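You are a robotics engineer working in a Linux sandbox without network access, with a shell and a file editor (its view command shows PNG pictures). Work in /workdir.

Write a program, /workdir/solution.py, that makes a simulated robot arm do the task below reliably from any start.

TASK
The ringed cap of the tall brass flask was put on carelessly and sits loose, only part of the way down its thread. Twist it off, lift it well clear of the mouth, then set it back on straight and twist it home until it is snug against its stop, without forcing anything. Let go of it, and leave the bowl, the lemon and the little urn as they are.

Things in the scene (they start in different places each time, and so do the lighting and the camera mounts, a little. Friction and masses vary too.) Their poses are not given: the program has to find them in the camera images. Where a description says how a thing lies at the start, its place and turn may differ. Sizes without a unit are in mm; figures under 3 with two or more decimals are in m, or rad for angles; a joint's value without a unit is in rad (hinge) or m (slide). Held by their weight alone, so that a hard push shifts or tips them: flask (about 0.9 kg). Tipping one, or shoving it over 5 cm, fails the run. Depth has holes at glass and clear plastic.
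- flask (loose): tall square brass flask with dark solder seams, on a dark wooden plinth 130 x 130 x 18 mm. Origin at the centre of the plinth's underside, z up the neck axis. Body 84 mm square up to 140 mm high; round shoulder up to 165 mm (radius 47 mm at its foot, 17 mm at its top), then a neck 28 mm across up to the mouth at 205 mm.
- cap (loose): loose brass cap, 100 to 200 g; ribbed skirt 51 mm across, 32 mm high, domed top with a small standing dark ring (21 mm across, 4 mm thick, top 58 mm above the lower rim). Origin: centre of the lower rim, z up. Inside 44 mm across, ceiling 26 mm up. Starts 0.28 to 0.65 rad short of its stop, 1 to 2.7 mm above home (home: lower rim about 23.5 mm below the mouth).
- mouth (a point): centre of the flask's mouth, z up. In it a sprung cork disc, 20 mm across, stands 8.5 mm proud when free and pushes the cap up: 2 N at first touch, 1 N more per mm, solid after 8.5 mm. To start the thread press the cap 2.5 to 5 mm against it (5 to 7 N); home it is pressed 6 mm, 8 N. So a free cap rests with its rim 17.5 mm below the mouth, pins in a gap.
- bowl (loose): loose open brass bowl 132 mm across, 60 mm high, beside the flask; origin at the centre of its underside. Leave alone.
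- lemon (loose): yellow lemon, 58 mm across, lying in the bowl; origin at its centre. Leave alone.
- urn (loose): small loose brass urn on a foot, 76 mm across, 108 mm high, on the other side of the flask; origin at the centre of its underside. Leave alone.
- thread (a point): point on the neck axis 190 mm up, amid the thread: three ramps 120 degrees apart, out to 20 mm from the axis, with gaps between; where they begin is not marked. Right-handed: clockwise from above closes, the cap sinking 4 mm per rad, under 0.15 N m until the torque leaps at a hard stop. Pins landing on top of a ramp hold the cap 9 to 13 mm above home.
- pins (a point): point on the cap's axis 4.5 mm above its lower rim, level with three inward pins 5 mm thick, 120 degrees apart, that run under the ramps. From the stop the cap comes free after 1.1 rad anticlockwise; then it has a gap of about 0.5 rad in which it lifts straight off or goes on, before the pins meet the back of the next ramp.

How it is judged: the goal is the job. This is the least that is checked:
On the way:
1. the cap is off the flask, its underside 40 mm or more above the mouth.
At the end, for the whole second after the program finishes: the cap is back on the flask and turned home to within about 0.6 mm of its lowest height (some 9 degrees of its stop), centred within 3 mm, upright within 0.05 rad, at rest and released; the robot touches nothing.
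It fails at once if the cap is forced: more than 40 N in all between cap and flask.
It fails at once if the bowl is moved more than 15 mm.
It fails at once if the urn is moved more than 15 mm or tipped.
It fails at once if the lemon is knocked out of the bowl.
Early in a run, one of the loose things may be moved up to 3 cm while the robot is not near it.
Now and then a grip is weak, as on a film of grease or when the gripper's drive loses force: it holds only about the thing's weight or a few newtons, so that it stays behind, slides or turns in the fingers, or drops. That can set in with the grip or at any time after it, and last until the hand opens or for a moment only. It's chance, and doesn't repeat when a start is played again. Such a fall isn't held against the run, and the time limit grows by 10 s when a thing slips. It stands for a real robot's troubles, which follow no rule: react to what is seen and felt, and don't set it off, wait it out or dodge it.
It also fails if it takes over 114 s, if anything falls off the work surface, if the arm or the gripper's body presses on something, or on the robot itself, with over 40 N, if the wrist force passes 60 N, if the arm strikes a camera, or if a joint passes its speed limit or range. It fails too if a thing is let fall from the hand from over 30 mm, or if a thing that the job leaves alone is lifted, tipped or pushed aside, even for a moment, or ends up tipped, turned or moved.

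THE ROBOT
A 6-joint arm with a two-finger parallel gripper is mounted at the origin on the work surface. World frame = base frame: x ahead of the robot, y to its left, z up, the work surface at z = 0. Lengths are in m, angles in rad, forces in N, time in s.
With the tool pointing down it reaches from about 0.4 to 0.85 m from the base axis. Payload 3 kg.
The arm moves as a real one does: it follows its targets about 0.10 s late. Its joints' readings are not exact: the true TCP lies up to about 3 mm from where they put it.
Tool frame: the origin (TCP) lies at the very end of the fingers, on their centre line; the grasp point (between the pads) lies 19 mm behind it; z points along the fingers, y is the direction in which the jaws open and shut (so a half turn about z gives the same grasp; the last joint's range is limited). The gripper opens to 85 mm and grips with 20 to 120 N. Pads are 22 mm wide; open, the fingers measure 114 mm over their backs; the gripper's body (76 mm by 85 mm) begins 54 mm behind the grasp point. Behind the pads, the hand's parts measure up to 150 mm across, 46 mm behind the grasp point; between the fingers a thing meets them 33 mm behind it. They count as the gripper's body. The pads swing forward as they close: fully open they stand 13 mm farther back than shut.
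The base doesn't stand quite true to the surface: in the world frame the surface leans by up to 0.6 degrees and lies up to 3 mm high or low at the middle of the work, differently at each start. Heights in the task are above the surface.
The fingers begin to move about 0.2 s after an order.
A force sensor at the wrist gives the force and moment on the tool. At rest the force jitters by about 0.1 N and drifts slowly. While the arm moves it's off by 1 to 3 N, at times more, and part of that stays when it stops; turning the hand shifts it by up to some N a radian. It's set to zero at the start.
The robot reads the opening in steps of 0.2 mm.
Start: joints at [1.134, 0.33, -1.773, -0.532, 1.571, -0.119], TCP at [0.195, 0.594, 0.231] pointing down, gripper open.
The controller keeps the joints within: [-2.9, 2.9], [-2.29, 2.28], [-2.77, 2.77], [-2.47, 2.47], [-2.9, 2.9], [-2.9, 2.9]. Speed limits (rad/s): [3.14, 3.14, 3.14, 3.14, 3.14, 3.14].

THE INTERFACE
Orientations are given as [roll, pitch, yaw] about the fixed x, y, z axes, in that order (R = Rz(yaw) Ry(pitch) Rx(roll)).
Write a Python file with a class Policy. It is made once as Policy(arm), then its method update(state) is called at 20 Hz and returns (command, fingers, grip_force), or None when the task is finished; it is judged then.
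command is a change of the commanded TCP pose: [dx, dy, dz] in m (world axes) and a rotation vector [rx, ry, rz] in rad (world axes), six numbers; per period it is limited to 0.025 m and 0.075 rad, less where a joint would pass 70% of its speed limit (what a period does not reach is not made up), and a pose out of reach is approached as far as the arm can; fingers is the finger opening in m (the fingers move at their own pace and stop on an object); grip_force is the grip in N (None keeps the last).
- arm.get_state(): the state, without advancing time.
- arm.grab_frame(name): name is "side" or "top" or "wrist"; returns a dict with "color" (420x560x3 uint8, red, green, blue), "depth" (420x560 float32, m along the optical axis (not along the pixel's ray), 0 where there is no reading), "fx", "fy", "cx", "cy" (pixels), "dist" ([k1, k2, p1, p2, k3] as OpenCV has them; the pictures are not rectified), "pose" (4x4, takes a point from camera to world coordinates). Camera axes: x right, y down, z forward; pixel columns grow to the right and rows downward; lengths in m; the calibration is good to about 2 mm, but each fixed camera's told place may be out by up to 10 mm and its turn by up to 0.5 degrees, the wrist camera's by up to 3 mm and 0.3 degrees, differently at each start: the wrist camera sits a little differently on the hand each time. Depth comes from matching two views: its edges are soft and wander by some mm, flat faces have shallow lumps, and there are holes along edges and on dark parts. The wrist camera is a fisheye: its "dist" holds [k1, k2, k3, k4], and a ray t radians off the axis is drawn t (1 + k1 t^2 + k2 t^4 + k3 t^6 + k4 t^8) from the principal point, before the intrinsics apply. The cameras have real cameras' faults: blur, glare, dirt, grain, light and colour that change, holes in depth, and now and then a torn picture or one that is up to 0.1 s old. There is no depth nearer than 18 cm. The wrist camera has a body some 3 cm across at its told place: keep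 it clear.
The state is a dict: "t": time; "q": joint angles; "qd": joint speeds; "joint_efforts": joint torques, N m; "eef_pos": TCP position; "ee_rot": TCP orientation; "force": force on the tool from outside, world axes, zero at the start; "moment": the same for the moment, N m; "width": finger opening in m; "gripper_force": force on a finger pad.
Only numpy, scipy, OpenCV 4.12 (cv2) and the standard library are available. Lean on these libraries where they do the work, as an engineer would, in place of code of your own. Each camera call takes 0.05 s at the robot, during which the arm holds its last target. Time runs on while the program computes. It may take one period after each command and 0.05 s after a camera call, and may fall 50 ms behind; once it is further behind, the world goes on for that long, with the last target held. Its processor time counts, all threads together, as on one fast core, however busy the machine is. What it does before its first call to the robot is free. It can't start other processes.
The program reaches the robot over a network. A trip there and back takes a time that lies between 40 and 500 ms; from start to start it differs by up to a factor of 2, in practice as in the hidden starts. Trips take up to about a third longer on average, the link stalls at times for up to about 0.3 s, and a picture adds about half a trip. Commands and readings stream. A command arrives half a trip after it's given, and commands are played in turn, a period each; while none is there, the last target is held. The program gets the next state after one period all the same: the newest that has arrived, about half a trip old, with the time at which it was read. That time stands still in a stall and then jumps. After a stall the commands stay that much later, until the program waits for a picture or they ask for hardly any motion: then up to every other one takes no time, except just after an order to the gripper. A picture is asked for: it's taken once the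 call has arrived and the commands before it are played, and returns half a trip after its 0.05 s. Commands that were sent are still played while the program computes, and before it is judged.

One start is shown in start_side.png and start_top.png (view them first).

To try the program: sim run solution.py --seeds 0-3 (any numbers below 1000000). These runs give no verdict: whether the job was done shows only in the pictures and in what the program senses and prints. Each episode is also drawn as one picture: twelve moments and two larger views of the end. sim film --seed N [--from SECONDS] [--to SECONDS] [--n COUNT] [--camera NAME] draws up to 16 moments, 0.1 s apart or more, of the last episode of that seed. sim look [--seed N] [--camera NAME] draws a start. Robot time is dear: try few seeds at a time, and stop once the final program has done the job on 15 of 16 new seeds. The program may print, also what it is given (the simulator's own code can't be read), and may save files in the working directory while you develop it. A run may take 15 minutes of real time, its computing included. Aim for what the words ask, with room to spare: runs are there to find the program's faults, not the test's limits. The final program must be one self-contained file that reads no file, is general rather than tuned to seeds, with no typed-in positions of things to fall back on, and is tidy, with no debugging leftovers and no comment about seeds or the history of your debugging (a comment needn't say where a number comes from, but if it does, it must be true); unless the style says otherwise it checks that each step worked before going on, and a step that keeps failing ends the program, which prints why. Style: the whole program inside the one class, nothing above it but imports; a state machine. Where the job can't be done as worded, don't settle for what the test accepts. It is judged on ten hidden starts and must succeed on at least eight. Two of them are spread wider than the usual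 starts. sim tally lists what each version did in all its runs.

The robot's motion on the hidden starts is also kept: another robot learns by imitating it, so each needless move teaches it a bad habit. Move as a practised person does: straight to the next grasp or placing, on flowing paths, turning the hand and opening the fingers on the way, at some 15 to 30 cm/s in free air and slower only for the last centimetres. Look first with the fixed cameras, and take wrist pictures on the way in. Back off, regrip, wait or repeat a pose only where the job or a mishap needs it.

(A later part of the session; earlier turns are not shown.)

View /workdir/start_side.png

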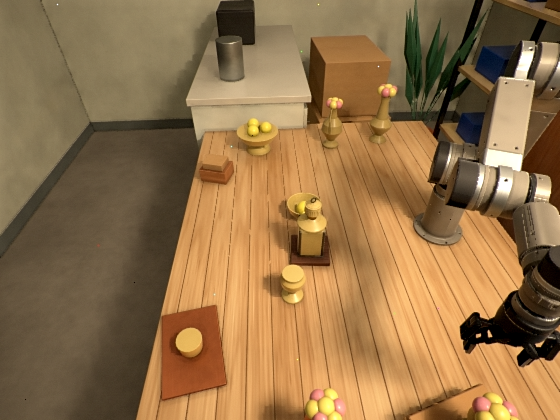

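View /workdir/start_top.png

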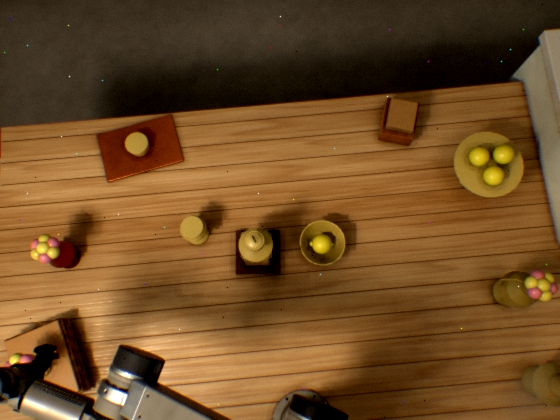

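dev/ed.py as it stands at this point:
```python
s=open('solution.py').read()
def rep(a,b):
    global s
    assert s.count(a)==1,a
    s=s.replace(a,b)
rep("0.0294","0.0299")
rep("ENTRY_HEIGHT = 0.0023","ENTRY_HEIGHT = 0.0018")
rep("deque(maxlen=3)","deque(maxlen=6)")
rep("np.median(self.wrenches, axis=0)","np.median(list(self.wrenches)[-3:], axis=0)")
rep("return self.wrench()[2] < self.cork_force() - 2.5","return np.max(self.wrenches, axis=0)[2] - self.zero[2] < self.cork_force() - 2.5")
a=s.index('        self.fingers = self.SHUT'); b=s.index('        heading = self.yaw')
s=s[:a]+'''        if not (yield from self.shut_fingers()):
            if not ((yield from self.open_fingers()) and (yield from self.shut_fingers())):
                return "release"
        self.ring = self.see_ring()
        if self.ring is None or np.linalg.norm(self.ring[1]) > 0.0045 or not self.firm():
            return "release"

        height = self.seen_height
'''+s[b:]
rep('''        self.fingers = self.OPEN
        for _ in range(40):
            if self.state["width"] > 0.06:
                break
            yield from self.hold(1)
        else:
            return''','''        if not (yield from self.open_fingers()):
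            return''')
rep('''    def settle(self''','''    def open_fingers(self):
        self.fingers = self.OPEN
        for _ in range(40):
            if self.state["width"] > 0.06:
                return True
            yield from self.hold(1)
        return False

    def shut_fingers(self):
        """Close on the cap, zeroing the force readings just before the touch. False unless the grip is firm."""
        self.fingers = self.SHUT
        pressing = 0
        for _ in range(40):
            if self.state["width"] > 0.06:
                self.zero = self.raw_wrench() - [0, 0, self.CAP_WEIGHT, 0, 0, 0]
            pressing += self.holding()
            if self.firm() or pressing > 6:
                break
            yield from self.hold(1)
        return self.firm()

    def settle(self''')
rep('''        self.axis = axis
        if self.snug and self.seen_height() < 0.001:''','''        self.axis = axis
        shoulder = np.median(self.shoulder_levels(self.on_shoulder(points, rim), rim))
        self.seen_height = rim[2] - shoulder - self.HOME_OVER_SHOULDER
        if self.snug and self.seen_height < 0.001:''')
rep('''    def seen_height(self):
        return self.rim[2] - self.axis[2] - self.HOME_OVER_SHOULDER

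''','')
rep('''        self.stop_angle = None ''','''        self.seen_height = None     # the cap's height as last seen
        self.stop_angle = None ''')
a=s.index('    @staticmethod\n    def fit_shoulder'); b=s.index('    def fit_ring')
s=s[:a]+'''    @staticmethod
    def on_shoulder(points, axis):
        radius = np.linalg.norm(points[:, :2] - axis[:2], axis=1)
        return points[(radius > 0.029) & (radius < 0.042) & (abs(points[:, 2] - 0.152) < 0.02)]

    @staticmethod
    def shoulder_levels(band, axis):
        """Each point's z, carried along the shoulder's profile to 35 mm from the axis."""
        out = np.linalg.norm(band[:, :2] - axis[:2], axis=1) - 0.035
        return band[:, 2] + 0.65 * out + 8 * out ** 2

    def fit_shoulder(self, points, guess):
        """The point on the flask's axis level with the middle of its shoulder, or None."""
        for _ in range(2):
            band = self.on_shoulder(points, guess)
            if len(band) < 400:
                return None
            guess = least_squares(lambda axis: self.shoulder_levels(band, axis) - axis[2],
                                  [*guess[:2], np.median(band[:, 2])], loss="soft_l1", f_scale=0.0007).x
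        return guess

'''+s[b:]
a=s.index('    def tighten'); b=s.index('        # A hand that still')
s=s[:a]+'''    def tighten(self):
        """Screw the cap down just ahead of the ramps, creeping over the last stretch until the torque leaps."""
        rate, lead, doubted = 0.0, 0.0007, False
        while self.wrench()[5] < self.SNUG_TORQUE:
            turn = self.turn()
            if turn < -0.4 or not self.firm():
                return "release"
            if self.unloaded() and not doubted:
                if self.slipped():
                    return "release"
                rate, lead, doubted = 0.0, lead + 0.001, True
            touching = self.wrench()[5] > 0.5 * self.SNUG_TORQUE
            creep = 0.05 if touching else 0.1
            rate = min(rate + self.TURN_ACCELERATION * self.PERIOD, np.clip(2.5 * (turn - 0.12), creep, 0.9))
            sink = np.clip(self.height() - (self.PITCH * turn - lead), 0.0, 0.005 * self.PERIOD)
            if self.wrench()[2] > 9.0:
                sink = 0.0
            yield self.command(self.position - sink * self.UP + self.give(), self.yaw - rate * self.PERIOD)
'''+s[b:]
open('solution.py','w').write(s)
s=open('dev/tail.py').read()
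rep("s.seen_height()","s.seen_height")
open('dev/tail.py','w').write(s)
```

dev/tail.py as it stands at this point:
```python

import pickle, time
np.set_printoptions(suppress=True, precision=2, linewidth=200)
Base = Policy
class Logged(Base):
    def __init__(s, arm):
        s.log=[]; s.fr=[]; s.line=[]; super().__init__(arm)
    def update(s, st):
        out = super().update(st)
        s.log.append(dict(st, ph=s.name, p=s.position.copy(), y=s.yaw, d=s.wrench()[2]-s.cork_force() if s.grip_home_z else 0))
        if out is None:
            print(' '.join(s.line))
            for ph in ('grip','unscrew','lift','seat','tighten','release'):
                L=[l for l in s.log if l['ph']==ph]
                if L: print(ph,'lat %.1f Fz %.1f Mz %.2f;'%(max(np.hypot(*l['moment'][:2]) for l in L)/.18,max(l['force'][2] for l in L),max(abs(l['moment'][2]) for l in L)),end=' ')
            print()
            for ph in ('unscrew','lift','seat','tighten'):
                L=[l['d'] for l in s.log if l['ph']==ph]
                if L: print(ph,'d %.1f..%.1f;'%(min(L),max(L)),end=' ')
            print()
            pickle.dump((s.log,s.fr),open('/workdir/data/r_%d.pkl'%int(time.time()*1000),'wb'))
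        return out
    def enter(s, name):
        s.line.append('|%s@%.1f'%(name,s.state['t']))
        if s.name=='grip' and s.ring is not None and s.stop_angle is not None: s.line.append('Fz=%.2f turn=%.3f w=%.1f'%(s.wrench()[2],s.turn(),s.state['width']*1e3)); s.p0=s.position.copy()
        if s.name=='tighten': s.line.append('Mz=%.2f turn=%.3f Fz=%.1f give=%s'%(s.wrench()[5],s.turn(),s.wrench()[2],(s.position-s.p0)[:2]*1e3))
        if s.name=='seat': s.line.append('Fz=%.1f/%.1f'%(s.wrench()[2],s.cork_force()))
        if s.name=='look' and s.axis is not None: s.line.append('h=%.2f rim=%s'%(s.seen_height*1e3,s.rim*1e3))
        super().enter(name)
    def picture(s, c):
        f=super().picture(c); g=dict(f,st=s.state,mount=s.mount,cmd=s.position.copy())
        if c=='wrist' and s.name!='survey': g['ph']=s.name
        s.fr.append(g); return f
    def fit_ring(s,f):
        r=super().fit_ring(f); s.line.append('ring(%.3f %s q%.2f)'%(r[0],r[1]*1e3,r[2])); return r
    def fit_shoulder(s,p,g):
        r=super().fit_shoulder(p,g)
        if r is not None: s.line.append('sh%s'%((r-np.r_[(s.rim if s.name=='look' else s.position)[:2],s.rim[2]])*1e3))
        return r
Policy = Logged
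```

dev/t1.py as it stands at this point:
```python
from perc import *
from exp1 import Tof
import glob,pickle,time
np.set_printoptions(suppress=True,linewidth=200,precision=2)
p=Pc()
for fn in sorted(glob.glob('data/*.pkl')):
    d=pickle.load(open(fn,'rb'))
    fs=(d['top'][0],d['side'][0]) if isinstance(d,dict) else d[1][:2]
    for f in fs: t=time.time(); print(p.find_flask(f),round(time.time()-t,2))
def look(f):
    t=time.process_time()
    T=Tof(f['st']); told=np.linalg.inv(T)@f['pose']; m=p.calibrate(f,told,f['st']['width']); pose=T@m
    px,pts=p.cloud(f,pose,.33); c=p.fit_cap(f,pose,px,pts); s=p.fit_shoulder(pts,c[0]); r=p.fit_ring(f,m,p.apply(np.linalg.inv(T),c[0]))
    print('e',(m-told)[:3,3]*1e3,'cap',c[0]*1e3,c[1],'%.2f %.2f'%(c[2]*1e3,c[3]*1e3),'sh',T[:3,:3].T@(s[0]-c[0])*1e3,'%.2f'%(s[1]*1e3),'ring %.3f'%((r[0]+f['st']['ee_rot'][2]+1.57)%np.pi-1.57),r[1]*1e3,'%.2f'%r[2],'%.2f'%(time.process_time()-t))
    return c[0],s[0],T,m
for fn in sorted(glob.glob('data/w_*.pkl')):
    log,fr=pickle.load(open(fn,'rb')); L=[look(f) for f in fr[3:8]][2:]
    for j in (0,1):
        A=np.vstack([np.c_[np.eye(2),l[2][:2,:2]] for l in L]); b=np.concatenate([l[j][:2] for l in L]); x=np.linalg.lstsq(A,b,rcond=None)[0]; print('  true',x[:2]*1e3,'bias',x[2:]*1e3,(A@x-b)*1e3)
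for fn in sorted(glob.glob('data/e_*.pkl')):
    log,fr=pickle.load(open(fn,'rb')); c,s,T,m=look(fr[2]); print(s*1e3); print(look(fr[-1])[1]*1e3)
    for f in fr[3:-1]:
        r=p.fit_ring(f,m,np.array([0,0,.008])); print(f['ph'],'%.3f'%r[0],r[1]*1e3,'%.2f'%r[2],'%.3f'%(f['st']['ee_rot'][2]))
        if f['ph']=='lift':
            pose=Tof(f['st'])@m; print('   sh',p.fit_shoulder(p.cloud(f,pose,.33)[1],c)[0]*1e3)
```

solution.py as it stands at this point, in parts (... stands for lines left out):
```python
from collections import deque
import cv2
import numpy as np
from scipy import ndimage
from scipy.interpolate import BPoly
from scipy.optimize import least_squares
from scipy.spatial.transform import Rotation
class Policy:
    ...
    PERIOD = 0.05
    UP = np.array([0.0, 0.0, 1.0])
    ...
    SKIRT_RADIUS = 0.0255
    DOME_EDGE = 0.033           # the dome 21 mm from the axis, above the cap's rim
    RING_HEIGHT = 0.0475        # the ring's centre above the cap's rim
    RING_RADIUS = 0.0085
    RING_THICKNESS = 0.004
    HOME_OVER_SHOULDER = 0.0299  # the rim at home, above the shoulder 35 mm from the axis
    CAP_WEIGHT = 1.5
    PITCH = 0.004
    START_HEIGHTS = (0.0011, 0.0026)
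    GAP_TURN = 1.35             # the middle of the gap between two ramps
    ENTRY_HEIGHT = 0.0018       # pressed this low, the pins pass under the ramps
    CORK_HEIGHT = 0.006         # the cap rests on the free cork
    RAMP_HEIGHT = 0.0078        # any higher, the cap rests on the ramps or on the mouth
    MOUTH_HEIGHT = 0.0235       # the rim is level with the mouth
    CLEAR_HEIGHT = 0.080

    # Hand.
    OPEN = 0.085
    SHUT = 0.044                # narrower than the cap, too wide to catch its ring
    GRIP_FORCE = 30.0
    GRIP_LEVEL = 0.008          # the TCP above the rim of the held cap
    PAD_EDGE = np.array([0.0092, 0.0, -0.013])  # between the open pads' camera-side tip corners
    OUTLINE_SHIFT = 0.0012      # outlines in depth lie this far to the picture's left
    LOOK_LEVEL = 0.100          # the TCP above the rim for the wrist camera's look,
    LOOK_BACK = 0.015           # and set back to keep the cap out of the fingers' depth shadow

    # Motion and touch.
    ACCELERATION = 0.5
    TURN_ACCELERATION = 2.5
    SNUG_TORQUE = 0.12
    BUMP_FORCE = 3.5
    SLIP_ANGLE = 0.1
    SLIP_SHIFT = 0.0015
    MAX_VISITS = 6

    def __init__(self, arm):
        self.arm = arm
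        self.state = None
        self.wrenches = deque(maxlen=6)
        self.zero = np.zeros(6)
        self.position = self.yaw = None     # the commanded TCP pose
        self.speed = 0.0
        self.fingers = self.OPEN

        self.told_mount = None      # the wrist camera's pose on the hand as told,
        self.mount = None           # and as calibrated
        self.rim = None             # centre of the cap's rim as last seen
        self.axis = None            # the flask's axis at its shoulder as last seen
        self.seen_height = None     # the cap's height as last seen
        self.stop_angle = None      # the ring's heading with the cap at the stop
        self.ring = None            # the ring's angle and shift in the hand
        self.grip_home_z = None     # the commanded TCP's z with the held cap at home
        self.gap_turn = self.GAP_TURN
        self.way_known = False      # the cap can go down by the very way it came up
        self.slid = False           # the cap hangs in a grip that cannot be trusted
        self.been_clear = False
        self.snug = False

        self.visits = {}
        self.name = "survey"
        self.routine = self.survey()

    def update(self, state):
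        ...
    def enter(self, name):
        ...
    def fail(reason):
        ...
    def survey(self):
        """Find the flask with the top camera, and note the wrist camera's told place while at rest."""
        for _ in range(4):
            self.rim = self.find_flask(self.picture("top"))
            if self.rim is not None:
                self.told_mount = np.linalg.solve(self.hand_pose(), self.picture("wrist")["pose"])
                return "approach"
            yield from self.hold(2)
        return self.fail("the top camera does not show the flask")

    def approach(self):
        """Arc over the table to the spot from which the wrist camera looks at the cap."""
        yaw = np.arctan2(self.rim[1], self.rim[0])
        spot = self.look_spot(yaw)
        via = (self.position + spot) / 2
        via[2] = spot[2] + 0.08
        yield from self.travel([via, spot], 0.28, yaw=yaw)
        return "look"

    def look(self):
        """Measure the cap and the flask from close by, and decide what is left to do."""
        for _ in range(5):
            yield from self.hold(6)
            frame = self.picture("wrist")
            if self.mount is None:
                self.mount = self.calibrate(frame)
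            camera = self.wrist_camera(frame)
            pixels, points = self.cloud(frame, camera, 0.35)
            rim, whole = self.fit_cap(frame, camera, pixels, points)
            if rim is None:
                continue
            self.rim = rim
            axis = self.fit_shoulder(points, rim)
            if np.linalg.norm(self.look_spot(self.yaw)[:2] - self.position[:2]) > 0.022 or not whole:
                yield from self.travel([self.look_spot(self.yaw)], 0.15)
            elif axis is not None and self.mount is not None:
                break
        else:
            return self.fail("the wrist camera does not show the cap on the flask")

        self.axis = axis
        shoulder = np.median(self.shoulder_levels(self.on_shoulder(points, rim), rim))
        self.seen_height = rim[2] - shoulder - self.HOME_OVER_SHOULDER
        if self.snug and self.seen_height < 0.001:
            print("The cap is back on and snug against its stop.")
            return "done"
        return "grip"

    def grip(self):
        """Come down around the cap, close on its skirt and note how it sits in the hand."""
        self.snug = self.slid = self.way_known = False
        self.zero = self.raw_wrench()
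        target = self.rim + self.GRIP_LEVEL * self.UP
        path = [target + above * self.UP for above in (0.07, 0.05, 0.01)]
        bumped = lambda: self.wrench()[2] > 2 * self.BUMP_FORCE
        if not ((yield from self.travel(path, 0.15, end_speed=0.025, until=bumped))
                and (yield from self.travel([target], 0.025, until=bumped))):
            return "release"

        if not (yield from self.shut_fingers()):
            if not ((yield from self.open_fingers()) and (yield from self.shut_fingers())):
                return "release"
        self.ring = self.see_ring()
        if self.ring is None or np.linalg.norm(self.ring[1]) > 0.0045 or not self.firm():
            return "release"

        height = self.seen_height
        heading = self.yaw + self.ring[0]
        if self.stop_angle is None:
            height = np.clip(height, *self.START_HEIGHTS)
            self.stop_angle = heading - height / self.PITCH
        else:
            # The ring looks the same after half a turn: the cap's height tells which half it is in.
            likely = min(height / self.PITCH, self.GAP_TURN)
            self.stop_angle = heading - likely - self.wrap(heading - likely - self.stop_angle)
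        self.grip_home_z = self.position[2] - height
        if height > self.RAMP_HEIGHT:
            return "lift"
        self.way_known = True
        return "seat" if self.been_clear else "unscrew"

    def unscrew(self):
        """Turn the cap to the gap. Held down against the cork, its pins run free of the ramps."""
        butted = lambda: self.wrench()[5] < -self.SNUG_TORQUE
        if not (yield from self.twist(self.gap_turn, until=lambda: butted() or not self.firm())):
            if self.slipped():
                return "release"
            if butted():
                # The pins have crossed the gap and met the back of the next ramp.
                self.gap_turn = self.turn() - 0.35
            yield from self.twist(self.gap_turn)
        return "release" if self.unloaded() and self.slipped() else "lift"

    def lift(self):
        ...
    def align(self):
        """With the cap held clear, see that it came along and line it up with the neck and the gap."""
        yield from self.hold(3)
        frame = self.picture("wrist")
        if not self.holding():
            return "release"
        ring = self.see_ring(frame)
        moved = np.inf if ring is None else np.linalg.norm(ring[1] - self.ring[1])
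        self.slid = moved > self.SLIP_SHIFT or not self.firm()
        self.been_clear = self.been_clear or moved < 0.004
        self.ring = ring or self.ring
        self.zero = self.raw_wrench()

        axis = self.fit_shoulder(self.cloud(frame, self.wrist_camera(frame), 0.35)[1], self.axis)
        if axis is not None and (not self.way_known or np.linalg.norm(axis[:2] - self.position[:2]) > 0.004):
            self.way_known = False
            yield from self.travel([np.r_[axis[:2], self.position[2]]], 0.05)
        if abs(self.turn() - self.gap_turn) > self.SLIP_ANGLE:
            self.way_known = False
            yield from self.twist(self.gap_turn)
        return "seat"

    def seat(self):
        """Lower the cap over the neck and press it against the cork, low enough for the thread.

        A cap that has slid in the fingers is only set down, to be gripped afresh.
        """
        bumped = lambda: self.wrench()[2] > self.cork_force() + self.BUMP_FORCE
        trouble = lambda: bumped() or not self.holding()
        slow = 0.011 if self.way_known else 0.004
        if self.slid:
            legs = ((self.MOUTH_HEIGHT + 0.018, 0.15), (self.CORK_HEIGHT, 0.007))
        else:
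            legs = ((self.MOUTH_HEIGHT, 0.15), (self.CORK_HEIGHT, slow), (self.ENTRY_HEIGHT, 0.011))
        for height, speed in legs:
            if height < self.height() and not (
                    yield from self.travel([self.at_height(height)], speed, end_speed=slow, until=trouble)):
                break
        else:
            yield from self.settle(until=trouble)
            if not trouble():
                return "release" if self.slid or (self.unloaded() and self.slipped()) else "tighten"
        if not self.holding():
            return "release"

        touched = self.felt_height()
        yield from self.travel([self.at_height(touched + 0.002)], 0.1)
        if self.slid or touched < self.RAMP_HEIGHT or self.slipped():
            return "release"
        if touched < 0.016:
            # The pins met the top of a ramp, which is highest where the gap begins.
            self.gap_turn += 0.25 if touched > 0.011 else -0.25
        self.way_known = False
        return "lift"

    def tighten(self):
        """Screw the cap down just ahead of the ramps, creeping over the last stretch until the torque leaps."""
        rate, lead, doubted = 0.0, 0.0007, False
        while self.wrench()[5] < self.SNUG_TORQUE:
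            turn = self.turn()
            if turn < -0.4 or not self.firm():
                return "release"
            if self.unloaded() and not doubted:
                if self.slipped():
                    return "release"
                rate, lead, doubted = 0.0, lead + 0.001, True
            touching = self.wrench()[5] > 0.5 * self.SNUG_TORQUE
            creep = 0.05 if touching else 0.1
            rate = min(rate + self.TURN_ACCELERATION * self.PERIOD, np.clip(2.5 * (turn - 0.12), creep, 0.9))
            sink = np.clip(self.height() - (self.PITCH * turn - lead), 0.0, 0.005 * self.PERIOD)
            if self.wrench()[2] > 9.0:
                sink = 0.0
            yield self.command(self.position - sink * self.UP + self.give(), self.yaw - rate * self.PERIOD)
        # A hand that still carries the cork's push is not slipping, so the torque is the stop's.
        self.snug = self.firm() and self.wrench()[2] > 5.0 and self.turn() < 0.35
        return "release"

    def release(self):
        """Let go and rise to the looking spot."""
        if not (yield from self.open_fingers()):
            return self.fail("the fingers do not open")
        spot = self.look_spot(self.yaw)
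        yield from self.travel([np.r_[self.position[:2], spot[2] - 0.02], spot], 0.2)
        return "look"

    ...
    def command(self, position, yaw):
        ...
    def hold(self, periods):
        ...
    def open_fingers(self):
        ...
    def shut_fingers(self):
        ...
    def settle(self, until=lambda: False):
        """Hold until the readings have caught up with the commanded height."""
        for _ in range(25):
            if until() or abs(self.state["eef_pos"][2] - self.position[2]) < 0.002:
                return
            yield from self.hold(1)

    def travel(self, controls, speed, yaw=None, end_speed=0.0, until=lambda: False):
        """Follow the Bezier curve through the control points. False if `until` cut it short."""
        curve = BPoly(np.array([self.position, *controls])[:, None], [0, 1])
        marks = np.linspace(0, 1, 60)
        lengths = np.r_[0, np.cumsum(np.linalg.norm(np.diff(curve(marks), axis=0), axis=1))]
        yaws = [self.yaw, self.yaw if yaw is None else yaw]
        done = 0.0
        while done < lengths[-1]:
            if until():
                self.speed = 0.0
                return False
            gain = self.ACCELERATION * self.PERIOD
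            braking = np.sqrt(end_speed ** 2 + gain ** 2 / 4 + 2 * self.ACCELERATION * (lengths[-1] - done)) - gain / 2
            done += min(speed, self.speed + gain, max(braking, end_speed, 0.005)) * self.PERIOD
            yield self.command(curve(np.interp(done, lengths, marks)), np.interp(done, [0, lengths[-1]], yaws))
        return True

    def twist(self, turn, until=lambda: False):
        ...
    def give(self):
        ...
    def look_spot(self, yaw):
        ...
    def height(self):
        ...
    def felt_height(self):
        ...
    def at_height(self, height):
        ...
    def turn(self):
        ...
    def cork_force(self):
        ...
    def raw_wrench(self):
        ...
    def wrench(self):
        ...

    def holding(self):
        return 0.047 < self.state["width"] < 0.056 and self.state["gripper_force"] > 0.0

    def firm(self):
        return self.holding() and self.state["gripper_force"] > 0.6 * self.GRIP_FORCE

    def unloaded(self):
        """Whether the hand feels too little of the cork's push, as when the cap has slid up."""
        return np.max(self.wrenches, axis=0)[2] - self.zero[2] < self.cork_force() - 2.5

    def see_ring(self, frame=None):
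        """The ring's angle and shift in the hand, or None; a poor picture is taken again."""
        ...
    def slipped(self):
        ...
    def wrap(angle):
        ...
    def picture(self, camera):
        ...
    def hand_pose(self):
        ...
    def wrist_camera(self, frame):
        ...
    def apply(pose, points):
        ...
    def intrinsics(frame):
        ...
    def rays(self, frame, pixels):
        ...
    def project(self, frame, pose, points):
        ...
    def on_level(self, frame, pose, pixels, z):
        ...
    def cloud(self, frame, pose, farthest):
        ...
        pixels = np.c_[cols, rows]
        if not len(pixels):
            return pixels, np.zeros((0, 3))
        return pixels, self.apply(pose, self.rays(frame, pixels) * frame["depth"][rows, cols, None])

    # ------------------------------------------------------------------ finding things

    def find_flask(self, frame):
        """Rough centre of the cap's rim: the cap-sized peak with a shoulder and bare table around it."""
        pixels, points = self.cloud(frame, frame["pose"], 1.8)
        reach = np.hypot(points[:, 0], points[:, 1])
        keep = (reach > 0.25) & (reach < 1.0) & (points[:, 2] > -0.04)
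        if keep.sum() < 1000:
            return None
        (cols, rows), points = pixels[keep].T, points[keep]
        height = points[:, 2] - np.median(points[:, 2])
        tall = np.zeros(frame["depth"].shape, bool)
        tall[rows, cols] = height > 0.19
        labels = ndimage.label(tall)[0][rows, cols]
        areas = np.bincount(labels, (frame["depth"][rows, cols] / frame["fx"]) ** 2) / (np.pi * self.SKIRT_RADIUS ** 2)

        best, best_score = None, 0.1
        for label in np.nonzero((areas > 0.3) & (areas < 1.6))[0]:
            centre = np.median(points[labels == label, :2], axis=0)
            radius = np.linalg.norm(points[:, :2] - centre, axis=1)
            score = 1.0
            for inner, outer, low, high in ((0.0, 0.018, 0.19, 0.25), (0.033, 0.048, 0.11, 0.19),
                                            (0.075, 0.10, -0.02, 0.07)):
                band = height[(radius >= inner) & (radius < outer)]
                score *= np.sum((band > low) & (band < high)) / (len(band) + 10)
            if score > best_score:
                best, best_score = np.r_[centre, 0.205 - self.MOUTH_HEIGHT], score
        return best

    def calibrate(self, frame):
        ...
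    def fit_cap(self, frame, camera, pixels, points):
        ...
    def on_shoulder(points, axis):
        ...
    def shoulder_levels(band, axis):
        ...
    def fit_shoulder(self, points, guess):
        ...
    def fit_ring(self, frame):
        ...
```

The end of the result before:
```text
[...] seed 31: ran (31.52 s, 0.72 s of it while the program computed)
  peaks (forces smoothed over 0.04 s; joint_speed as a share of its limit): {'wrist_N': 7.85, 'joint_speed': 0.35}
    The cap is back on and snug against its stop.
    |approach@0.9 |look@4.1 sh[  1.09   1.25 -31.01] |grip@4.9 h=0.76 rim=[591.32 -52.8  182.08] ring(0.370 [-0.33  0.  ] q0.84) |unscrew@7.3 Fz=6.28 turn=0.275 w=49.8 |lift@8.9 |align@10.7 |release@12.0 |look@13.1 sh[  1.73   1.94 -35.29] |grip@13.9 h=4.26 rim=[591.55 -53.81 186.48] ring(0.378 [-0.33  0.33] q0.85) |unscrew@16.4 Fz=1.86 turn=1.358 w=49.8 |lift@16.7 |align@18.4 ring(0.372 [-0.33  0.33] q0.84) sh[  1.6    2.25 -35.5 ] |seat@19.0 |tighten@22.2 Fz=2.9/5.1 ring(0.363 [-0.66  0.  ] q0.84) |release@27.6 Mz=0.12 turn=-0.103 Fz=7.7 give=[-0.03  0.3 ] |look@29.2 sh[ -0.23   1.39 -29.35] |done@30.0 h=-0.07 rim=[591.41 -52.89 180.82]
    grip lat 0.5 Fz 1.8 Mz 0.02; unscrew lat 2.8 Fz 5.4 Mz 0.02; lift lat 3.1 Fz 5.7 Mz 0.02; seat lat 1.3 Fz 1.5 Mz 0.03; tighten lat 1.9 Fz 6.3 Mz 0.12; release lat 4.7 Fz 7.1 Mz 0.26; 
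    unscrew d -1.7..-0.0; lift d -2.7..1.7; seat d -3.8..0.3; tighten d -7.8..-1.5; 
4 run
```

```bash
cd /workdir; cat > dev/ed.py <<'E'
s=open('solution.py').read()
def rep(a,b):
    global s
    assert s.count(a)==1,a
    s=s.replace(a,b)
rep("0.0299","0.0296")
rep('''        shoulder = np.median(self.shoulder_levels(self.on_shoulder(points, rim), rim))
        self.seen_height = rim[2] - shoulder - self.HOME_OVER_SHOULDER
        if self.snug and self.seen_height < 0.001:
            print("The cap is back on and snug against its stop.")
            return "done"
''','''        # The shoulder's level is taken both about its own axis and about the cap's; their errors differ.
        shoulder = (axis[2] + np.median(self.shoulder_levels(self.on_shoulder(points, rim), rim))) / 2
        height = rim[2] - shoulder - self.HOME_OVER_SHOULDER
        if self.snug and height < 0.001:
            print("The cap is back on and snug against its stop.")
            return "done"
        if self.home_z is None:
            # Blend the measured height with what is known of the start.
            self.home_z = rim[2] - 0.7 * np.clip(height, *self.START_HEIGHTS) - 0.3 * np.mean(self.START_HEIGHTS)
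''')
rep("        self.seen_height = None     # the cap's height as last seen\n","        self.home_z = None          # the rim's z at home\n")
rep("height = self.seen_height\n","height = self.rim[2] - self.home_z\n")
rep("            height = np.clip(height, *self.START_HEIGHTS)\n","")
a=s.index('        butted = lambda'); b=s.index('    def align')
s=s[:a]+'''        yield from self.twist(self.gap_turn, until=lambda: self.butted() or not self.firm())
        return "release" if not self.firm() or (self.unloaded() and self.slipped()) else "lift"

    def lift(self):
        """Draw the cap off the neck, gently until the pins are past the ramps."""
        start = self.position
        snagged = lambda: self.wrench()[2] < -self.BUMP_FORCE and self.felt_height() < self.MOUTH_HEIGHT
        trouble = lambda: snagged() or self.butted() or not self.firm()
        # Joint friction draws the hand toward the base as it starts to rise: aim a little outward.
        outward = np.r_[0.0012 * start[:2] / np.linalg.norm(start[:2]), 0.0]
        legs = (([start + outward, start + outward + 0.008 * self.UP], 0.012, 0.012),
                ([start + 0.022 * self.UP], 0.04, 0.04),
                ([self.at_height(self.CLEAR_HEIGHT)], 0.15, 0.0))
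        for path, speed, end_speed in legs:
            if not (yield from self.travel(path, speed, end_speed=end_speed, until=trouble)):
                break
        else:
            return "align"

        if not self.firm():
            self.slid = True
            return "seat"
        # The pins are either still under the ramps, or across the gap against the back of the next ones.
        correction = 0.25 if snagged() else -0.3
        yield from self.travel([start], 0.03)
        if self.slipped():
            return "release"
        self.gap_turn = self.turn() + correction
        yield from self.twist(self.gap_turn)
        yield from self.settle()
        return "lift"

'''+s[b:]
rep('''    def unloaded(self):''','''    def butted(self):
        """Whether something resists turning the cap any further open."""
        return self.wrench()[5] < -self.SNUG_TORQUE

    def unloaded(self):''')
rep("turn < -0.4 or","turn < -0.6 or")
open('solution.py','w').write(s)
s=open('dev/tail.py').read()
rep("s.name=='look' and s.axis is not None","s.name=='look' and s.home_z")
rep("s.seen_height*1e3","(s.rim[2]-s.home_z)*1e3")
rep("    def enter(s, name):\n","    def enter(s, name):\n        if s.name in('lift','seat') and name not in('align','tighten'): s.line.append('felt=%.1f gap=%.2f'%(s.felt_height()*1e3,s.gap_turn))\n")
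open('dev/tail.py','w').write(s)
E
python3 dev/ed.py
mk(){ cat solution.py dev/tail.py - > dev/run$1.py; }
mk A <<'E'
class Policy(Logged):
    def __init__(s,arm): super().__init__(arm); s.gap_turn=0.92
E
mk B <<'E'
class Policy(Logged):
    def __init__(s,arm): super().__init__(arm); s.gap_turn=1.75
E
mk C <<'E'
class Policy(Logged):
    did=False
    def align(s):
        if not s.did: s.did=True; s.gap_turn-=0.42
        return (yield from super().align())
E
mk D <<'E'
class Policy(Logged):
    did=False
    def align(s):
        if not s.did:
            s.did=True; s.gap_turn+=0.45; r=yield from super().align(); s.way_known=True; return r
        return (yield from super().align())
E
i=32; for k in A B C D; do sim run dev/run$k.py --seeds $i | grep -v 'drawn\|printed'; i=$((i+1)); done; python3 dev/plot.py r 4
```

```text
seed 32: ran (31.63 s, 0.38 s of it while the program computed)
  peaks (forces smoothed over 0.04 s; joint_speed as a share of its limit): {'wrist_N': 10.6, 'joint_speed': 0.29}
    The cap is back on and snug against its stop.
    |approach@1.1 |look@4.4 sh[ -0.42   1.17 -31.33] |grip@5.4 h=1.87 rim=[ 596.54 -101.07  183.15] ring(0.403 [0.33 0.33] q0.84) |unscrew@8.3 Fz=6.23 turn=0.468 w=50.2 |lift@9.5 ring(0.413 [0.33 0.  ] q0.87) felt=2.1 gap=1.17 |lift@14.6 |align@16.3 ring(0.394 [0.33 0.33] q0.85) sh[  0.48   2.12 -31.91] |seat@17.2 |tighten@20.4 Fz=4.4/4.7 |release@27.3 Mz=0.13 turn=-0.354 Fz=10.2 give=[-1.3   0.93] |look@29.1 sh[  1.14   2.11 -29.78] |done@30.1 h=-0.11 rim=[595.59 -99.15 181.17]
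    grip lat 0.4 Fz 1.5 Mz 0.02; unscrew lat 1.4 Fz 5.1 Mz 0.02; lift lat 6.0 Fz 6.7 Mz 0.04; seat lat 1.1 Fz 3.4 Mz 0.02; tighten lat 2.7 Fz 9.1 Mz 0.13; release lat 3.5 Fz 9.8 Mz 0.26; 
    unscrew d 0.1..0.3; lift d -10.9..3.9; seat d -2.1..1.0; tighten d -0.6..0.7; 
1 run
seed 33: ran (22.42 s, 0.47 s of it while the program computed)
  peaks (forces smoothed over 0.04 s; joint_speed as a share of its limit): {'wrist_N': 7.54, 'joint_speed': 0.39}
    The cap is back on and snug against its stop.
    |approach@0.6 |look@3.8 sh[ -0.98   1.28 -31.29] |grip@4.5 h=1.97 rim=[639.36  -6.48 180.78] ring(0.172 [0.33 0.  ] q0.83) |unscrew@6.9 Fz=6.02 turn=0.494 w=49.8 |lift@8.6 ring(0.165 [0.33 0.33] q0.83) felt=2.7 gap=1.45 |lift@10.3 |align@12.1 ring(0.154 [0.66 0.  ] q0.84) sh[ -0.91   0.4  -31.56] |seat@12.6 |tighten@15.8 Fz=5.1/5.2 |release@18.9 Mz=0.13 turn=0.059 Fz=8.2 give=[-0.1 -0.1] |look@20.4 sh[ -0.93   1.11 -29.54] |done@21.0 h=0.08 rim=[639.61  -5.95 178.88]
    grip lat 0.3 Fz 1.1 Mz 0.01; unscrew lat 3.4 Fz 5.1 Mz 0.03; lift lat 2.4 Fz 4.8 Mz 0.20; seat lat 1.7 Fz 3.5 Mz 0.02; tighten lat 3.0 Fz 6.8 Mz 0.13; release lat 3.6 Fz 7.1 Mz 0.22; 
    unscrew d -0.1..0.7; lift d -0.6..1.6; seat d -1.9..1.2; tighten d -0.1..1.0; 
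1 run
seed 34: ran (34.66 s, 0.55 s of it while the program computed)
  peaks (forces smoothed over 0.04 s; joint_speed as a share of its limit): {'wrist_N': 18.81, 'joint_speed': 0.3}
    The cap is back on and snug against its stop.
    |approach@1.0 |look@3.5 sh[ -1.17   0.94 -32.09] |grip@4.3 h=2.37 rim=[435.92 117.02 180.37] ring(0.492 [0.   0.33] q0.82) |unscrew@7.3 Fz=5.32 turn=0.594 w=50.4 |lift@8.7 |align@10.5 ring(0.485 [0.33 0.33] q0.85) sh[ -0.18   0.91 -32.37] |seat@12.2 ring(0.508 [0.   0.33] q0.82) felt=12.1 gap=1.18 |lift@17.4 Fz=20.0/0.0 |align@19.2 ring(0.511 [0.   0.33] q0.83) sh[ -0.84   1.06 -32.39] |seat@20.9 |tighten@26.7 Fz=4.8/4.9 |release@30.6 Mz=0.13 turn=-0.049 Fz=9.2 give=[-0.52 -0.05] |look@32.3 sh[ -1.28   1.37 -29.46] |done@33.1 h=-0.32 rim=[435.02 118.38 177.68]
    grip lat 1.3 Fz 3.9 Mz 0.02; unscrew lat 1.6 Fz 4.2 Mz 0.02; lift lat 2.5 Fz 18.2 Mz 0.16; seat lat 2.3 Fz 9.1 Mz 0.07; tighten lat 3.3 Fz 7.0 Mz 0.13; release lat 3.5 Fz 7.2 Mz 0.19; 
    unscrew d -0.4..0.2; lift d -1.1..20.0; seat d -1.2..9.8; tighten d -0.4..0.8; 
1 run
seed 35: ran (43.86 s, 0.98 s of it while the program computed)
  peaks (forces smoothed over 0.04 s; joint_speed as a share of its limit): {'wrist_N': 56.63, 'joint_speed': 0.3}
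    The cap is back on and snug against its stop.
    |approach@0.9 |look@3.9 sh[ -0.64   2.11 -31.72] |grip@4.8 h=2.22 rim=[440.26 -28.53 183.85] ring(1.166 [-0.34  0.  ] q0.83) |unscrew@7.5 Fz=6.08 turn=0.554 w=50.4 |lift@8.9 |align@10.7 ring(1.157 [0.68 0.34] q0.83) sh[ -0.33   1.23 -31.98] |seat@12.5 ring(1.144 [0.   0.34] q0.85) felt=9.0 gap=1.55 |lift@16.2 Fz=17.3/0.0 |align@18.1 ring(1.132 [0.   0.34] q0.82) sh[  0.03   0.88 -31.85] |seat@19.8 ring(1.160 [0.34 0.34] q0.85) felt=8.4 gap=1.30 |lift@25.5 Fz=-0.4/0.0 |align@27.4 ring(1.141 [0.34 0.34] q0.85) sh[ -2.41   2.64 -31.92] |seat@29.1 |tighten@35.0 Fz=5.0/4.8 |release@39.8 Mz=0.14 turn=-0.111 Fz=9.1 give=[-2.32  2.07] |look@41.4 sh[ -0.54   2.67 -28.95] |done@42.3 h=-0.23 rim=[438.31 -25.39 181.4 ]
    grip lat 4.5 Fz 1.5 Mz 0.02; unscrew lat 0.8 Fz 5.2 Mz 0.02; lift lat 15.1 Fz 36.0 Mz 0.06; seat lat 15.0 Fz 32.6 Mz 0.04; tighten lat 4.7 Fz 7.5 Mz 0.14; release lat 4.6 Fz 10.3 Mz 0.28; 
    unscrew d -0.2..0.7; lift d -0.9..17.4; seat d -0.8..27.4; tighten d -0.3..1.2; 
1 run
```

```bash
cd /workdir; cat > dev/ed.py <<'E'
s=open('solution.py').read()
def rep(a,b):
    global s
    assert s.count(a)==1,a
    s=s.replace(a,b)
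rep('''        via = (self.position + spot) / 2
''','''        via = (self.position + spot) / 2
        via[:2] *= max(1.0, 0.5 / np.linalg.norm(via[:2]))  # keeps the path out from the base
''')
rep('''            frame = self.picture("wrist")
            if self.mount is None:''','''            frame = self.picture("wrist")
            if np.linalg.norm(self.state["eef_pos"] - self.position) > 0.008:
                yield from self.hold(10)
                frame = self.picture("wrist")
                self.position = np.array(self.state["eef_pos"])  # the arm fell short of its commands
            if self.mount is None:''')
rep('''            self.home_z = rim[2] - 0.7 * np.clip(height, *self.START_HEIGHTS) - 0.3 * np.mean(self.START_HEIGHTS)
''','''            self.home_z = rim[2] - 0.7 * np.clip(height, *self.START_HEIGHTS) - 0.3 * np.mean(self.START_HEIGHTS)
            self.neck_offset = rim[:2] - axis[:2]
''')
rep("if self.home_z is None:","if self.stop_angle is None:")
rep("        self.home_z = None ","        self.neck_offset = None     # from there to the cap's centre when it is on the thread\n        self.home_z = None ")
rep('''        if self.ring is None or np.linalg.norm(self.ring[1]) > 0.0045 or not self.firm():
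            return "release"
''','''        if not self.firm():
            return "release"
        if self.ring is None or np.linalg.norm(self.ring[1]) > 0.0045:
            self.mount = None  # the cap is not where it was aimed at: calibrate afresh
            return "release"
''')
rep("correction = 0.25 if snagged() else -0.3\n","correction = self.GAP_STEP if snagged() else -self.GAP_STEP\n        self.way_known = False\n")
rep("self.gap_turn += 0.25 if touched > 0.011 else -0.25","self.gap_turn += self.GAP_STEP if touched > 0.011 else -self.GAP_STEP")
rep("    ENTRY_HEIGHT =","    GAP_STEP = 0.3              # from a ramp's end into the gap\n    ENTRY_HEIGHT =")
rep("    MOUTH_HEIGHT =","    RAMP_TOP_HEIGHT = 0.015     # any higher, the pins cannot touch the ramps\n    MOUTH_HEIGHT =")
rep("if touched < 0.016:","if touched < self.RAMP_TOP_HEIGHT:")
rep('''        if axis is not None and (not self.way_known or np.linalg.norm(axis[:2] - self.position[:2]) > 0.004):
            self.way_known = False
            yield from self.travel([np.r_[axis[:2], self.position[2]]], 0.05)
''','''        if axis is not None:
            over_neck = np.r_[axis[:2] + self.neck_offset, self.position[2]]
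            if np.linalg.norm(over_neck - self.position) > (0.003 if self.way_known else 0.001):
                self.way_known = False
                yield from self.travel([over_neck], 0.05)
''')
a=s.index('        bumped = lambda: self.wrench()[2] > self.cork_force()'); b=s.index('        else:\n            yield from self.settle(until=trouble)')
s=s[:a]+'''        near = self.MOUTH_HEIGHT + 0.018

        def trouble():
            limit = self.BUMP_FORCE if self.felt_height() < near else 3 * self.BUMP_FORCE
            return self.wrench()[2] > self.cork_force() + limit or not self.holding()

        # The arm is stiff and the readings are late: go slowly wherever metal could meet metal.
        if self.slid:
            legs = ((near, 0.15, 0.006), (self.CORK_HEIGHT, 0.006, 0.0))
        else:
            slow = 0.012 if self.way_known else 0.004
            legs = ((self.MOUTH_HEIGHT, 0.15, slow), (self.RAMP_TOP_HEIGHT, slow, slow),
                    (self.CORK_HEIGHT, 0.005, 0.005), (self.ENTRY_HEIGHT, 0.01, 0.0))
        for height, speed, end_speed in legs:
            if height < self.height() and not (
                    yield from self.travel([self.at_height(height)], speed, end_speed=end_speed, until=trouble)):
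                break
'''+s[b:]
rep('''        rate, lead, doubted = 0.0, 0.0007, False
''','''        rate, lead, doubted_at = 0.0, 0.0007, np.inf
''')
rep('''            if self.unloaded() and not doubted:
                if self.slipped():
                    return "release"
                rate, lead, doubted = 0.0, lead + 0.001, True
''','''            if self.unloaded() and turn < doubted_at - 0.25:
                # The pins may only be riding the ramps, so the first time press a little further.
                if np.isfinite(doubted_at) or self.slipped():
                    return "release"
                rate, lead, doubted_at = 0.0, lead + 0.001, turn
''')
rep('''        spot = self.look_spot(self.yaw)
        yield from self.travel([np.r_[self.position[:2], spot[2] - 0.02], spot], 0.2)
''','''        bearing = np.arctan2(self.rim[1], self.rim[0])
        yaw = np.clip(self.yaw, bearing - 1.4, bearing + 1.4)  # leaves the last joint room for another twist
        spot = self.look_spot(yaw)
        yield from self.travel([np.r_[self.position[:2], spot[2] - 0.02], spot], 0.2, yaw=yaw)
''')
rep('''        done = 0.0
''','''        speed = min(speed, self.TURN_RATE * lengths[-1] / (abs(yaws[1] - yaws[0]) + 1e-9))
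        done = 0.0
''')
rep("    TURN_ACCELERATION = 2.5\n","    TURN_RATE = 0.9\n    TURN_ACCELERATION = 2.5\n")
rep("creep, 0.9))","creep, self.TURN_RATE))")
rep('''            if until() or abs(self.state["eef_pos"][2] - self.position[2]) < 0.002:
''','''            level = abs(self.state["eef_pos"][2] - self.position[2]) < 0.002
            if until() or (level and abs(self.wrap(self.state["ee_rot"][2] - self.yaw)) < 0.03):
''')
rep("commanded height.","commanded height and heading.")
rep("MAX_VISITS = 6","MAX_VISITS = 8")
open('solution.py','w').write(s)
E
python3 dev/ed.py
cat > dev/t4.py <<'E'
import sys; sys.path.insert(0,'.')
import numpy as np,pickle,glob,inspect,textwrap,solution
src=textwrap.dedent(inspect.getsource(solution.Policy.find_flask)).replace("        if score > best_score:","        OUT.append('%.2f a%.2f %s'%(score,areas[label],centre.round(2)))\n        if score > best_score:")
OUT=[]; ns=dict(vars(solution),OUT=OUT); exec(src,ns); p=solution.Policy(None)
for fn in sorted(glob.glob('data/*.pkl')):
    d=pickle.load(open(fn,'rb')); OUT.clear(); ns['find_flask'](p,d['top'][0] if isinstance(d,dict) else d[1][0]); print(sorted(OUT)[::-1][:2])
E
python3 dev/t4.py
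cat solution.py dev/tail.py - > dev/run.py <<'E'
class Policy(Logged):
    def approach(s):
        k=int(abs(s.rim[0])*1e5)%360; import os
        n=len([f for f in os.listdir('/workdir/data') if f.startswith('m_')]); open('/workdir/data/m_%f'%time.time(),'w')
        a=n*np.pi/2+.3; s.rim=s.rim+[.04*np.cos(a),.04*np.sin(a),0]; print('offset',a)
        return (yield from super().approach())
    def grip(s):
        yield from s.hold(1); return 'done'
E
for i in 36 37 38 39; do sim run dev/run.py --seeds $i | grep 'offset\||\|Giv\|Error'; done; rm data/m_*
```

```text
['0.64 a0.82 [0.43 0.06]']
['0.50 a0.74 [0.61 0.06]', '0.04 a0.39 [0.26 0.68]']
['0.35 a0.74 [ 0.68 -0.1 ]', '0.01 a1.06 [ 0.06 -0.63]']
['0.45 a0.82 [0.61 0.19]']
['0.57 a0.68 [0.55 0.09]']
['0.57 a0.68 [0.55 0.09]']
['0.45 a0.82 [0.61 0.19]']
['0.68 a0.82 [0.5  0.06]', '0.04 a0.38 [0.24 0.68]']
['0.27 a0.72 [0.65 0.19]', '0.02 a0.37 [ 0.07 -0.62]']
['0.47 a0.88 [0.66 0.06]', '0.09 a0.31 [0.24 0.68]']
['0.58 a0.96 [ 0.49 -0.01]']
['0.66 a0.84 [0.56 0.12]']
['0.63 a1.02 [ 0.53 -0.  ]', '0.05 a0.32 [0.24 0.66]']
['0.61 a0.98 [0.6 0.1]', '0.01 a0.40 [ 0.07 -0.62]']
['0.49 a0.61 [ 0.56 -0.05]', '0.06 a0.47 [0.23 0.68]']
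['0.35 a0.67 [0.62 0.02]']
['0.52 a0.83 [0.6  0.03]', '0.02 a0.53 [ 0.06 -0.63]']
['0.55 a0.84 [ 0.49 -0.07]', '0.02 a0.59 [ 0.04 -0.63]']
['0.56 a0.79 [ 0.44 -0.16]']
['0.63 a0.77 [0.49 0.04]', '0.07 a0.39 [0.23 0.69]']
['0.61 a0.93 [0.63 0.  ]', '0.03 a0.52 [0.23 0.68]']
['0.45 a0.98 [ 0.63 -0.02]']
['0.45 a0.80 [ 0.6  -0.05]']
['0.53 a0.98 [ 0.52 -0.11]']
['0.55 a0.69 [0.44 0.01]', '0.01 a0.45 [0.24 0.68]']
['0.53 a0.90 [0.53 0.02]']
['0.60 a0.70 [ 0.59 -0.09]']
['0.45 a0.82 [ 0.63 -0.01]', '0.04 a0.46 [0.25 0.67]']
['0.71 a1.01 [0.43 0.1 ]', '0.01 a0.36 [0.24 0.66]']
['0.73 a0.95 [ 0.44 -0.03]', '0.06 a0.43 [0.24 0.67]']
['0.59 a0.80 [0.52 0.05]', '0.02 a0.34 [0.25 0.67]']
['0.42 a0.73 [ 0.6  -0.11]']
['0.57 a0.89 [0.48 0.1 ]']
['0.67 a0.87 [ 0.47 -0.  ]', '0.04 a0.42 [0.26 0.67]']
['0.61 a0.79 [0.47 0.1 ]']
['0.52 a0.84 [0.69 0.04]']
['0.72 a0.95 [ 0.45 -0.11]']
['0.57 a0.80 [0.51 0.15]', '0.04 a0.47 [0.25 0.67]']
    offset 0.3
    |approach@0.8 |look@4.2 sh[ -0.22   1.35 -32.1 ] sh[ -0.63   1.25 -31.73] |grip@6.3 h=2.21 rim=[ 536.45 -132.84  183.88] |done@6.4
    offset 1.8707963267948966
    |approach@0.7 |look@3.6 sh[  0.19  -0.29 -30.95] sh[ -0.79   0.1  -30.47] |grip@5.6 h=1.32 rim=[597.25  12.2  180.01] |done@5.6
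    offset 3.441592653589793
    |approach@0.8 |look@3.9 sh[ -0.23   1.2  -30.65] sh[ -0.23   0.62 -31.3 ] |grip@6.0 h=1.81 rim=[567.54 -13.77 181.63] |done@6.0
    offset 5.0123889803846895
    |approach@1.0 |look@4.3 sh[  0.06   3.19 -30.99] sh[ -0.54   2.7  -30.86] |grip@6.8 h=1.71 rim=[485.92 -50.74 180.97] |done@6.8
```

```bash
cd /workdir; cat > dev/t5.py <<'E'
import sys; sys.path.insert(0,'.')
import numpy as np,pickle,glob,inspect,textwrap,solution
np.set_printoptions(suppress=True,precision=2,linewidth=200)
src=textwrap.dedent(inspect.getsource(solution.Policy.find_flask)).replace("        if score > best_score:","        OUT.append((centre,areas[label],score,radius,height))\n        if score > best_score:").replace("areas < 1.6","areas < 4")
OUT=[]; ns=dict(vars(solution),OUT=OUT); exec(src,ns); p=solution.Policy(None)
for fn in sorted(glob.glob('data/*.pkl')):
    d=pickle.load(open(fn,'rb')); ns['find_flask'](p,d['top'][0] if isinstance(d,dict) else d[1][0])
def fr(r,h,i,o,l,u):
    b=h[(r>=i)&(r<o)]; return np.sum((b>l)&(b<u))/(len(b)+10)
B=((0,.018,.19,.25),(.033,.048,.11,.19),(.075,.1,-.02,.07),(.033,.055,.07,.19),(.085,.11,-.02,.07))
for c,a,s,r,h in sorted(OUT,key=lambda o:(abs(o[0][1])>.4,o[0][0])):
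    if s>.06: print(c,'a%.2f s%.2f'%(a,s),np.array([fr(r,h,*b) for b in B]))
E
python3 dev/t5.py
```

```text
[0.43 0.1 ] a1.01 s0.71 [0.94 0.76 0.99 0.76 0.99]
[0.43 0.06] a0.82 s0.64 [0.94 0.68 0.99 0.66 0.99]
[ 0.44 -0.03] a0.95 s0.73 [0.94 0.78 0.99 0.72 0.99]
[0.44 0.01] a0.69 s0.55 [0.94 0.59 0.99 0.61 0.99]
[ 0.44 -0.16] a0.79 s0.56 [0.94 0.6  0.99 0.61 0.99]
[ 0.45 -0.11] a0.95 s0.72 [0.94 0.77 0.99 0.76 0.99]
[0.47 0.1 ] a0.79 s0.61 [0.92 0.66 0.99 0.67 0.99]
[ 0.47 -0.  ] a0.87 s0.67 [0.94 0.71 0.99 0.65 0.99]
[0.48 0.1 ] a0.89 s0.57 [0.94 0.61 0.99 0.62 0.99]
[ 0.48 -0.05] a0.92 s0.63 [0.93 0.69 0.99 0.71 0.99]
[ 0.49 -0.07] a0.84 s0.55 [0.93 0.6  0.99 0.6  0.99]
[ 0.49 -0.01] a0.96 s0.58 [0.94 0.63 0.99 0.6  0.99]
[0.49 0.04] a0.77 s0.63 [0.94 0.68 0.99 0.68 0.99]
[0.5  0.06] a0.82 s0.68 [0.93 0.74 0.99 0.7  0.99]
[0.51 0.15] a0.80 s0.57 [0.93 0.62 0.99 0.63 0.99]
[ 0.52 -0.11] a0.98 s0.53 [0.94 0.57 0.99 0.59 0.99]
[0.52 0.05] a0.80 s0.59 [0.88 0.67 0.99 0.64 0.99]
[ 0.53 -0.14] a0.80 s0.59 [0.93 0.64 0.99 0.66 0.99]
[ 0.53 -0.  ] a1.02 s0.63 [0.94 0.68 0.99 0.66 0.99]
[0.53 0.02] a0.90 s0.53 [0.92 0.58 0.99 0.59 0.99]
[0.55 0.09] a0.68 s0.57 [0.91 0.62 0.99 0.62 0.99]
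[0.55 0.09] a0.68 s0.57 [0.91 0.62 0.99 0.62 0.99]
[0.56 0.12] a0.84 s0.66 [0.94 0.7  0.99 0.7  0.99]
[ 0.56 -0.05] a0.61 s0.49 [0.79 0.62 0.99 0.62 0.99]
[ 0.57 -0.01] a0.97 s0.62 [0.94 0.66 0.99 0.65 0.99]
[ 0.59 -0.09] a0.70 s0.60 [0.93 0.65 0.99 0.66 0.99]
[0.59 0.02] a0.94 s0.51 [0.94 0.54 0.99 0.59 0.99]
[ 0.6  -0.11] a0.73 s0.42 [0.74 0.57 0.99 0.62 0.99]
[ 0.6  -0.05] a0.80 s0.45 [0.85 0.54 0.99 0.56 0.99]
[0.6  0.03] a0.83 s0.52 [0.81 0.65 0.99 0.67 0.99]
[0.6 0.1] a0.98 s0.61 [0.94 0.65 0.99 0.67 0.99]
[0.61 0.06] a0.74 s0.50 [0.87 0.58 0.99 0.63 0.99]
[0.61 0.19] a0.82 s0.45 [0.94 0.48 0.99 0.59 0.99]
[0.61 0.19] a0.82 s0.45 [0.94 0.48 0.99 0.59 0.99]
[0.62 0.02] a0.67 s0.35 [0.85 0.41 0.99 0.52 0.99]
[0.63 0.  ] a0.93 s0.61 [0.94 0.65 0.99 0.67 0.99]
[ 0.63 -0.02] a0.98 s0.45 [0.92 0.49 0.99 0.52 0.99]
[ 0.63 -0.01] a0.82 s0.45 [0.84 0.54 0.99 0.56 0.99]
[0.65 0.19] a0.72 s0.27 [0.78 0.35 0.99 0.41 0.99]
[0.66 0.06] a0.88 s0.47 [0.84 0.57 0.99 0.54 0.99]
[ 0.68 -0.1 ] a0.74 s0.35 [0.74 0.48 0.99 0.53 0.99]
[0.69 0.04] a0.84 s0.52 [0.87 0.61 0.99 0.58 0.99]
[0.23 0.69] a0.39 s0.07 [0.79 0.19 0.5  0.95 0.56]
[0.24 0.68] a0.31 s0.09 [0.86 0.22 0.48 0.97 0.51]
[0.24 0.67] a0.43 s0.06 [0.86 0.19 0.37 0.97 0.45]
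[ 0.29 -0.61] a1.64 s0.15 [0.65 0.24 0.99 0.43 0.99]
[ 0.29 -0.61] a1.98 s0.28 [0.77 0.37 0.99 0.47 0.99]
[ 0.29 -0.6 ] a1.98 s0.16 [0.62 0.26 0.98 0.42 0.98]
[ 0.29 -0.61] a2.06 s0.18 [0.67 0.28 0.99 0.4  0.99]
[ 0.29 -0.61] a2.06 s0.18 [0.67 0.28 0.99 0.4  0.99]
[ 0.29 -0.6 ] a1.65 s0.12 [0.59 0.2  0.98 0.43 0.98]
[ 0.29 -0.62] a2.17 s0.29 [0.69 0.42 0.99 0.48 0.99]
[ 0.29 -0.61] a1.85 s0.20 [0.8  0.26 0.99 0.45 0.99]
[ 0.29 -0.61] a2.00 s0.20 [0.61 0.33 0.99 0.43 0.99]
[ 0.29 -0.61] a2.00 s0.24 [0.73 0.33 0.99 0.39 0.99]
[ 0.29 -0.61] a1.97 s0.24 [0.6  0.4  0.99 0.48 0.99]
[ 0.3 -0.6] a2.02 s0.19 [0.67 0.28 0.99 0.43 0.99]
[ 0.3  -0.61] a2.01 s0.24 [0.79 0.31 0.99 0.43 0.99]
[ 0.3 -0.6] a1.85 s0.21 [0.64 0.33 0.99 0.42 0.99]
[ 0.3  -0.61] a1.91 s0.21 [0.62 0.33 0.99 0.44 0.99]
[ 0.3  -0.61] a1.80 s0.19 [0.62 0.3  0.98 0.46 0.98]
[ 0.3  -0.61] a1.90 s0.22 [0.67 0.33 0.99 0.44 0.99]
[ 0.3 -0.6] a1.85 s0.24 [0.71 0.34 0.99 0.45 0.99]
[ 0.3 -0.6] a1.85 s0.24 [0.71 0.34 0.99 0.45 0.99]
[ 0.3  -0.62] a1.98 s0.17 [0.7  0.25 0.99 0.4  0.99]
[ 0.3  -0.62] a1.88 s0.24 [0.63 0.39 0.98 0.46 0.99]
[ 0.3 -0.6] a1.75 s0.17 [0.65 0.27 0.99 0.43 0.99]
[ 0.3  -0.62] a1.81 s0.16 [0.66 0.24 0.98 0.41 0.98]
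[ 0.3  -0.61] a1.94 s0.19 [0.77 0.25 0.98 0.4  0.99]
[ 0.3  -0.61] a2.02 s0.11 [0.64 0.18 0.98 0.35 0.99]
[ 0.3 -0.6] a1.80 s0.20 [0.62 0.33 0.99 0.43 0.99]
[ 0.3  -0.61] a1.91 s0.19 [0.66 0.29 0.99 0.46 0.99]
[ 0.3  -0.61] a2.05 s0.16 [0.63 0.26 0.98 0.37 0.99]
[ 0.3  -0.62] a1.84 s0.17 [0.69 0.25 0.98 0.48 0.98]
[ 0.3  -0.61] a1.73 s0.19 [0.68 0.28 0.99 0.48 0.99]
[ 0.3  -0.62] a1.78 s0.14 [0.61 0.23 0.99 0.42 0.99]
[ 0.3  -0.61] a1.72 s0.15 [0.67 0.22 0.99 0.46 0.99]
[ 0.3  -0.61] a1.83 s0.21 [0.57 0.37 0.99 0.45 0.99]
[ 0.31 -0.6 ] a1.97 s0.26 [0.75 0.36 0.98 0.48 0.99]
[ 0.31 -0.6 ] a1.95 s0.21 [0.64 0.33 0.99 0.42 0.99]
[ 0.31 -0.62] a1.69 s0.19 [0.63 0.3  0.99 0.43 0.99]
[ 0.31 -0.61] a1.67 s0.20 [0.65 0.31 0.99 0.46 0.99]
[ 0.31 -0.61] a1.74 s0.12 [0.67 0.18 0.99 0.4  0.99]
[ 0.31 -0.61] a1.70 s0.28 [0.68 0.42 0.99 0.52 0.99]
[ 0.31 -0.6 ] a1.82 s0.19 [0.55 0.35 0.99 0.45 0.99]
[ 0.31 -0.6 ] a1.80 s0.18 [0.69 0.26 0.99 0.45 0.98]
[ 0.31 -0.61] a1.79 s0.19 [0.7  0.28 0.98 0.44 0.99]
```

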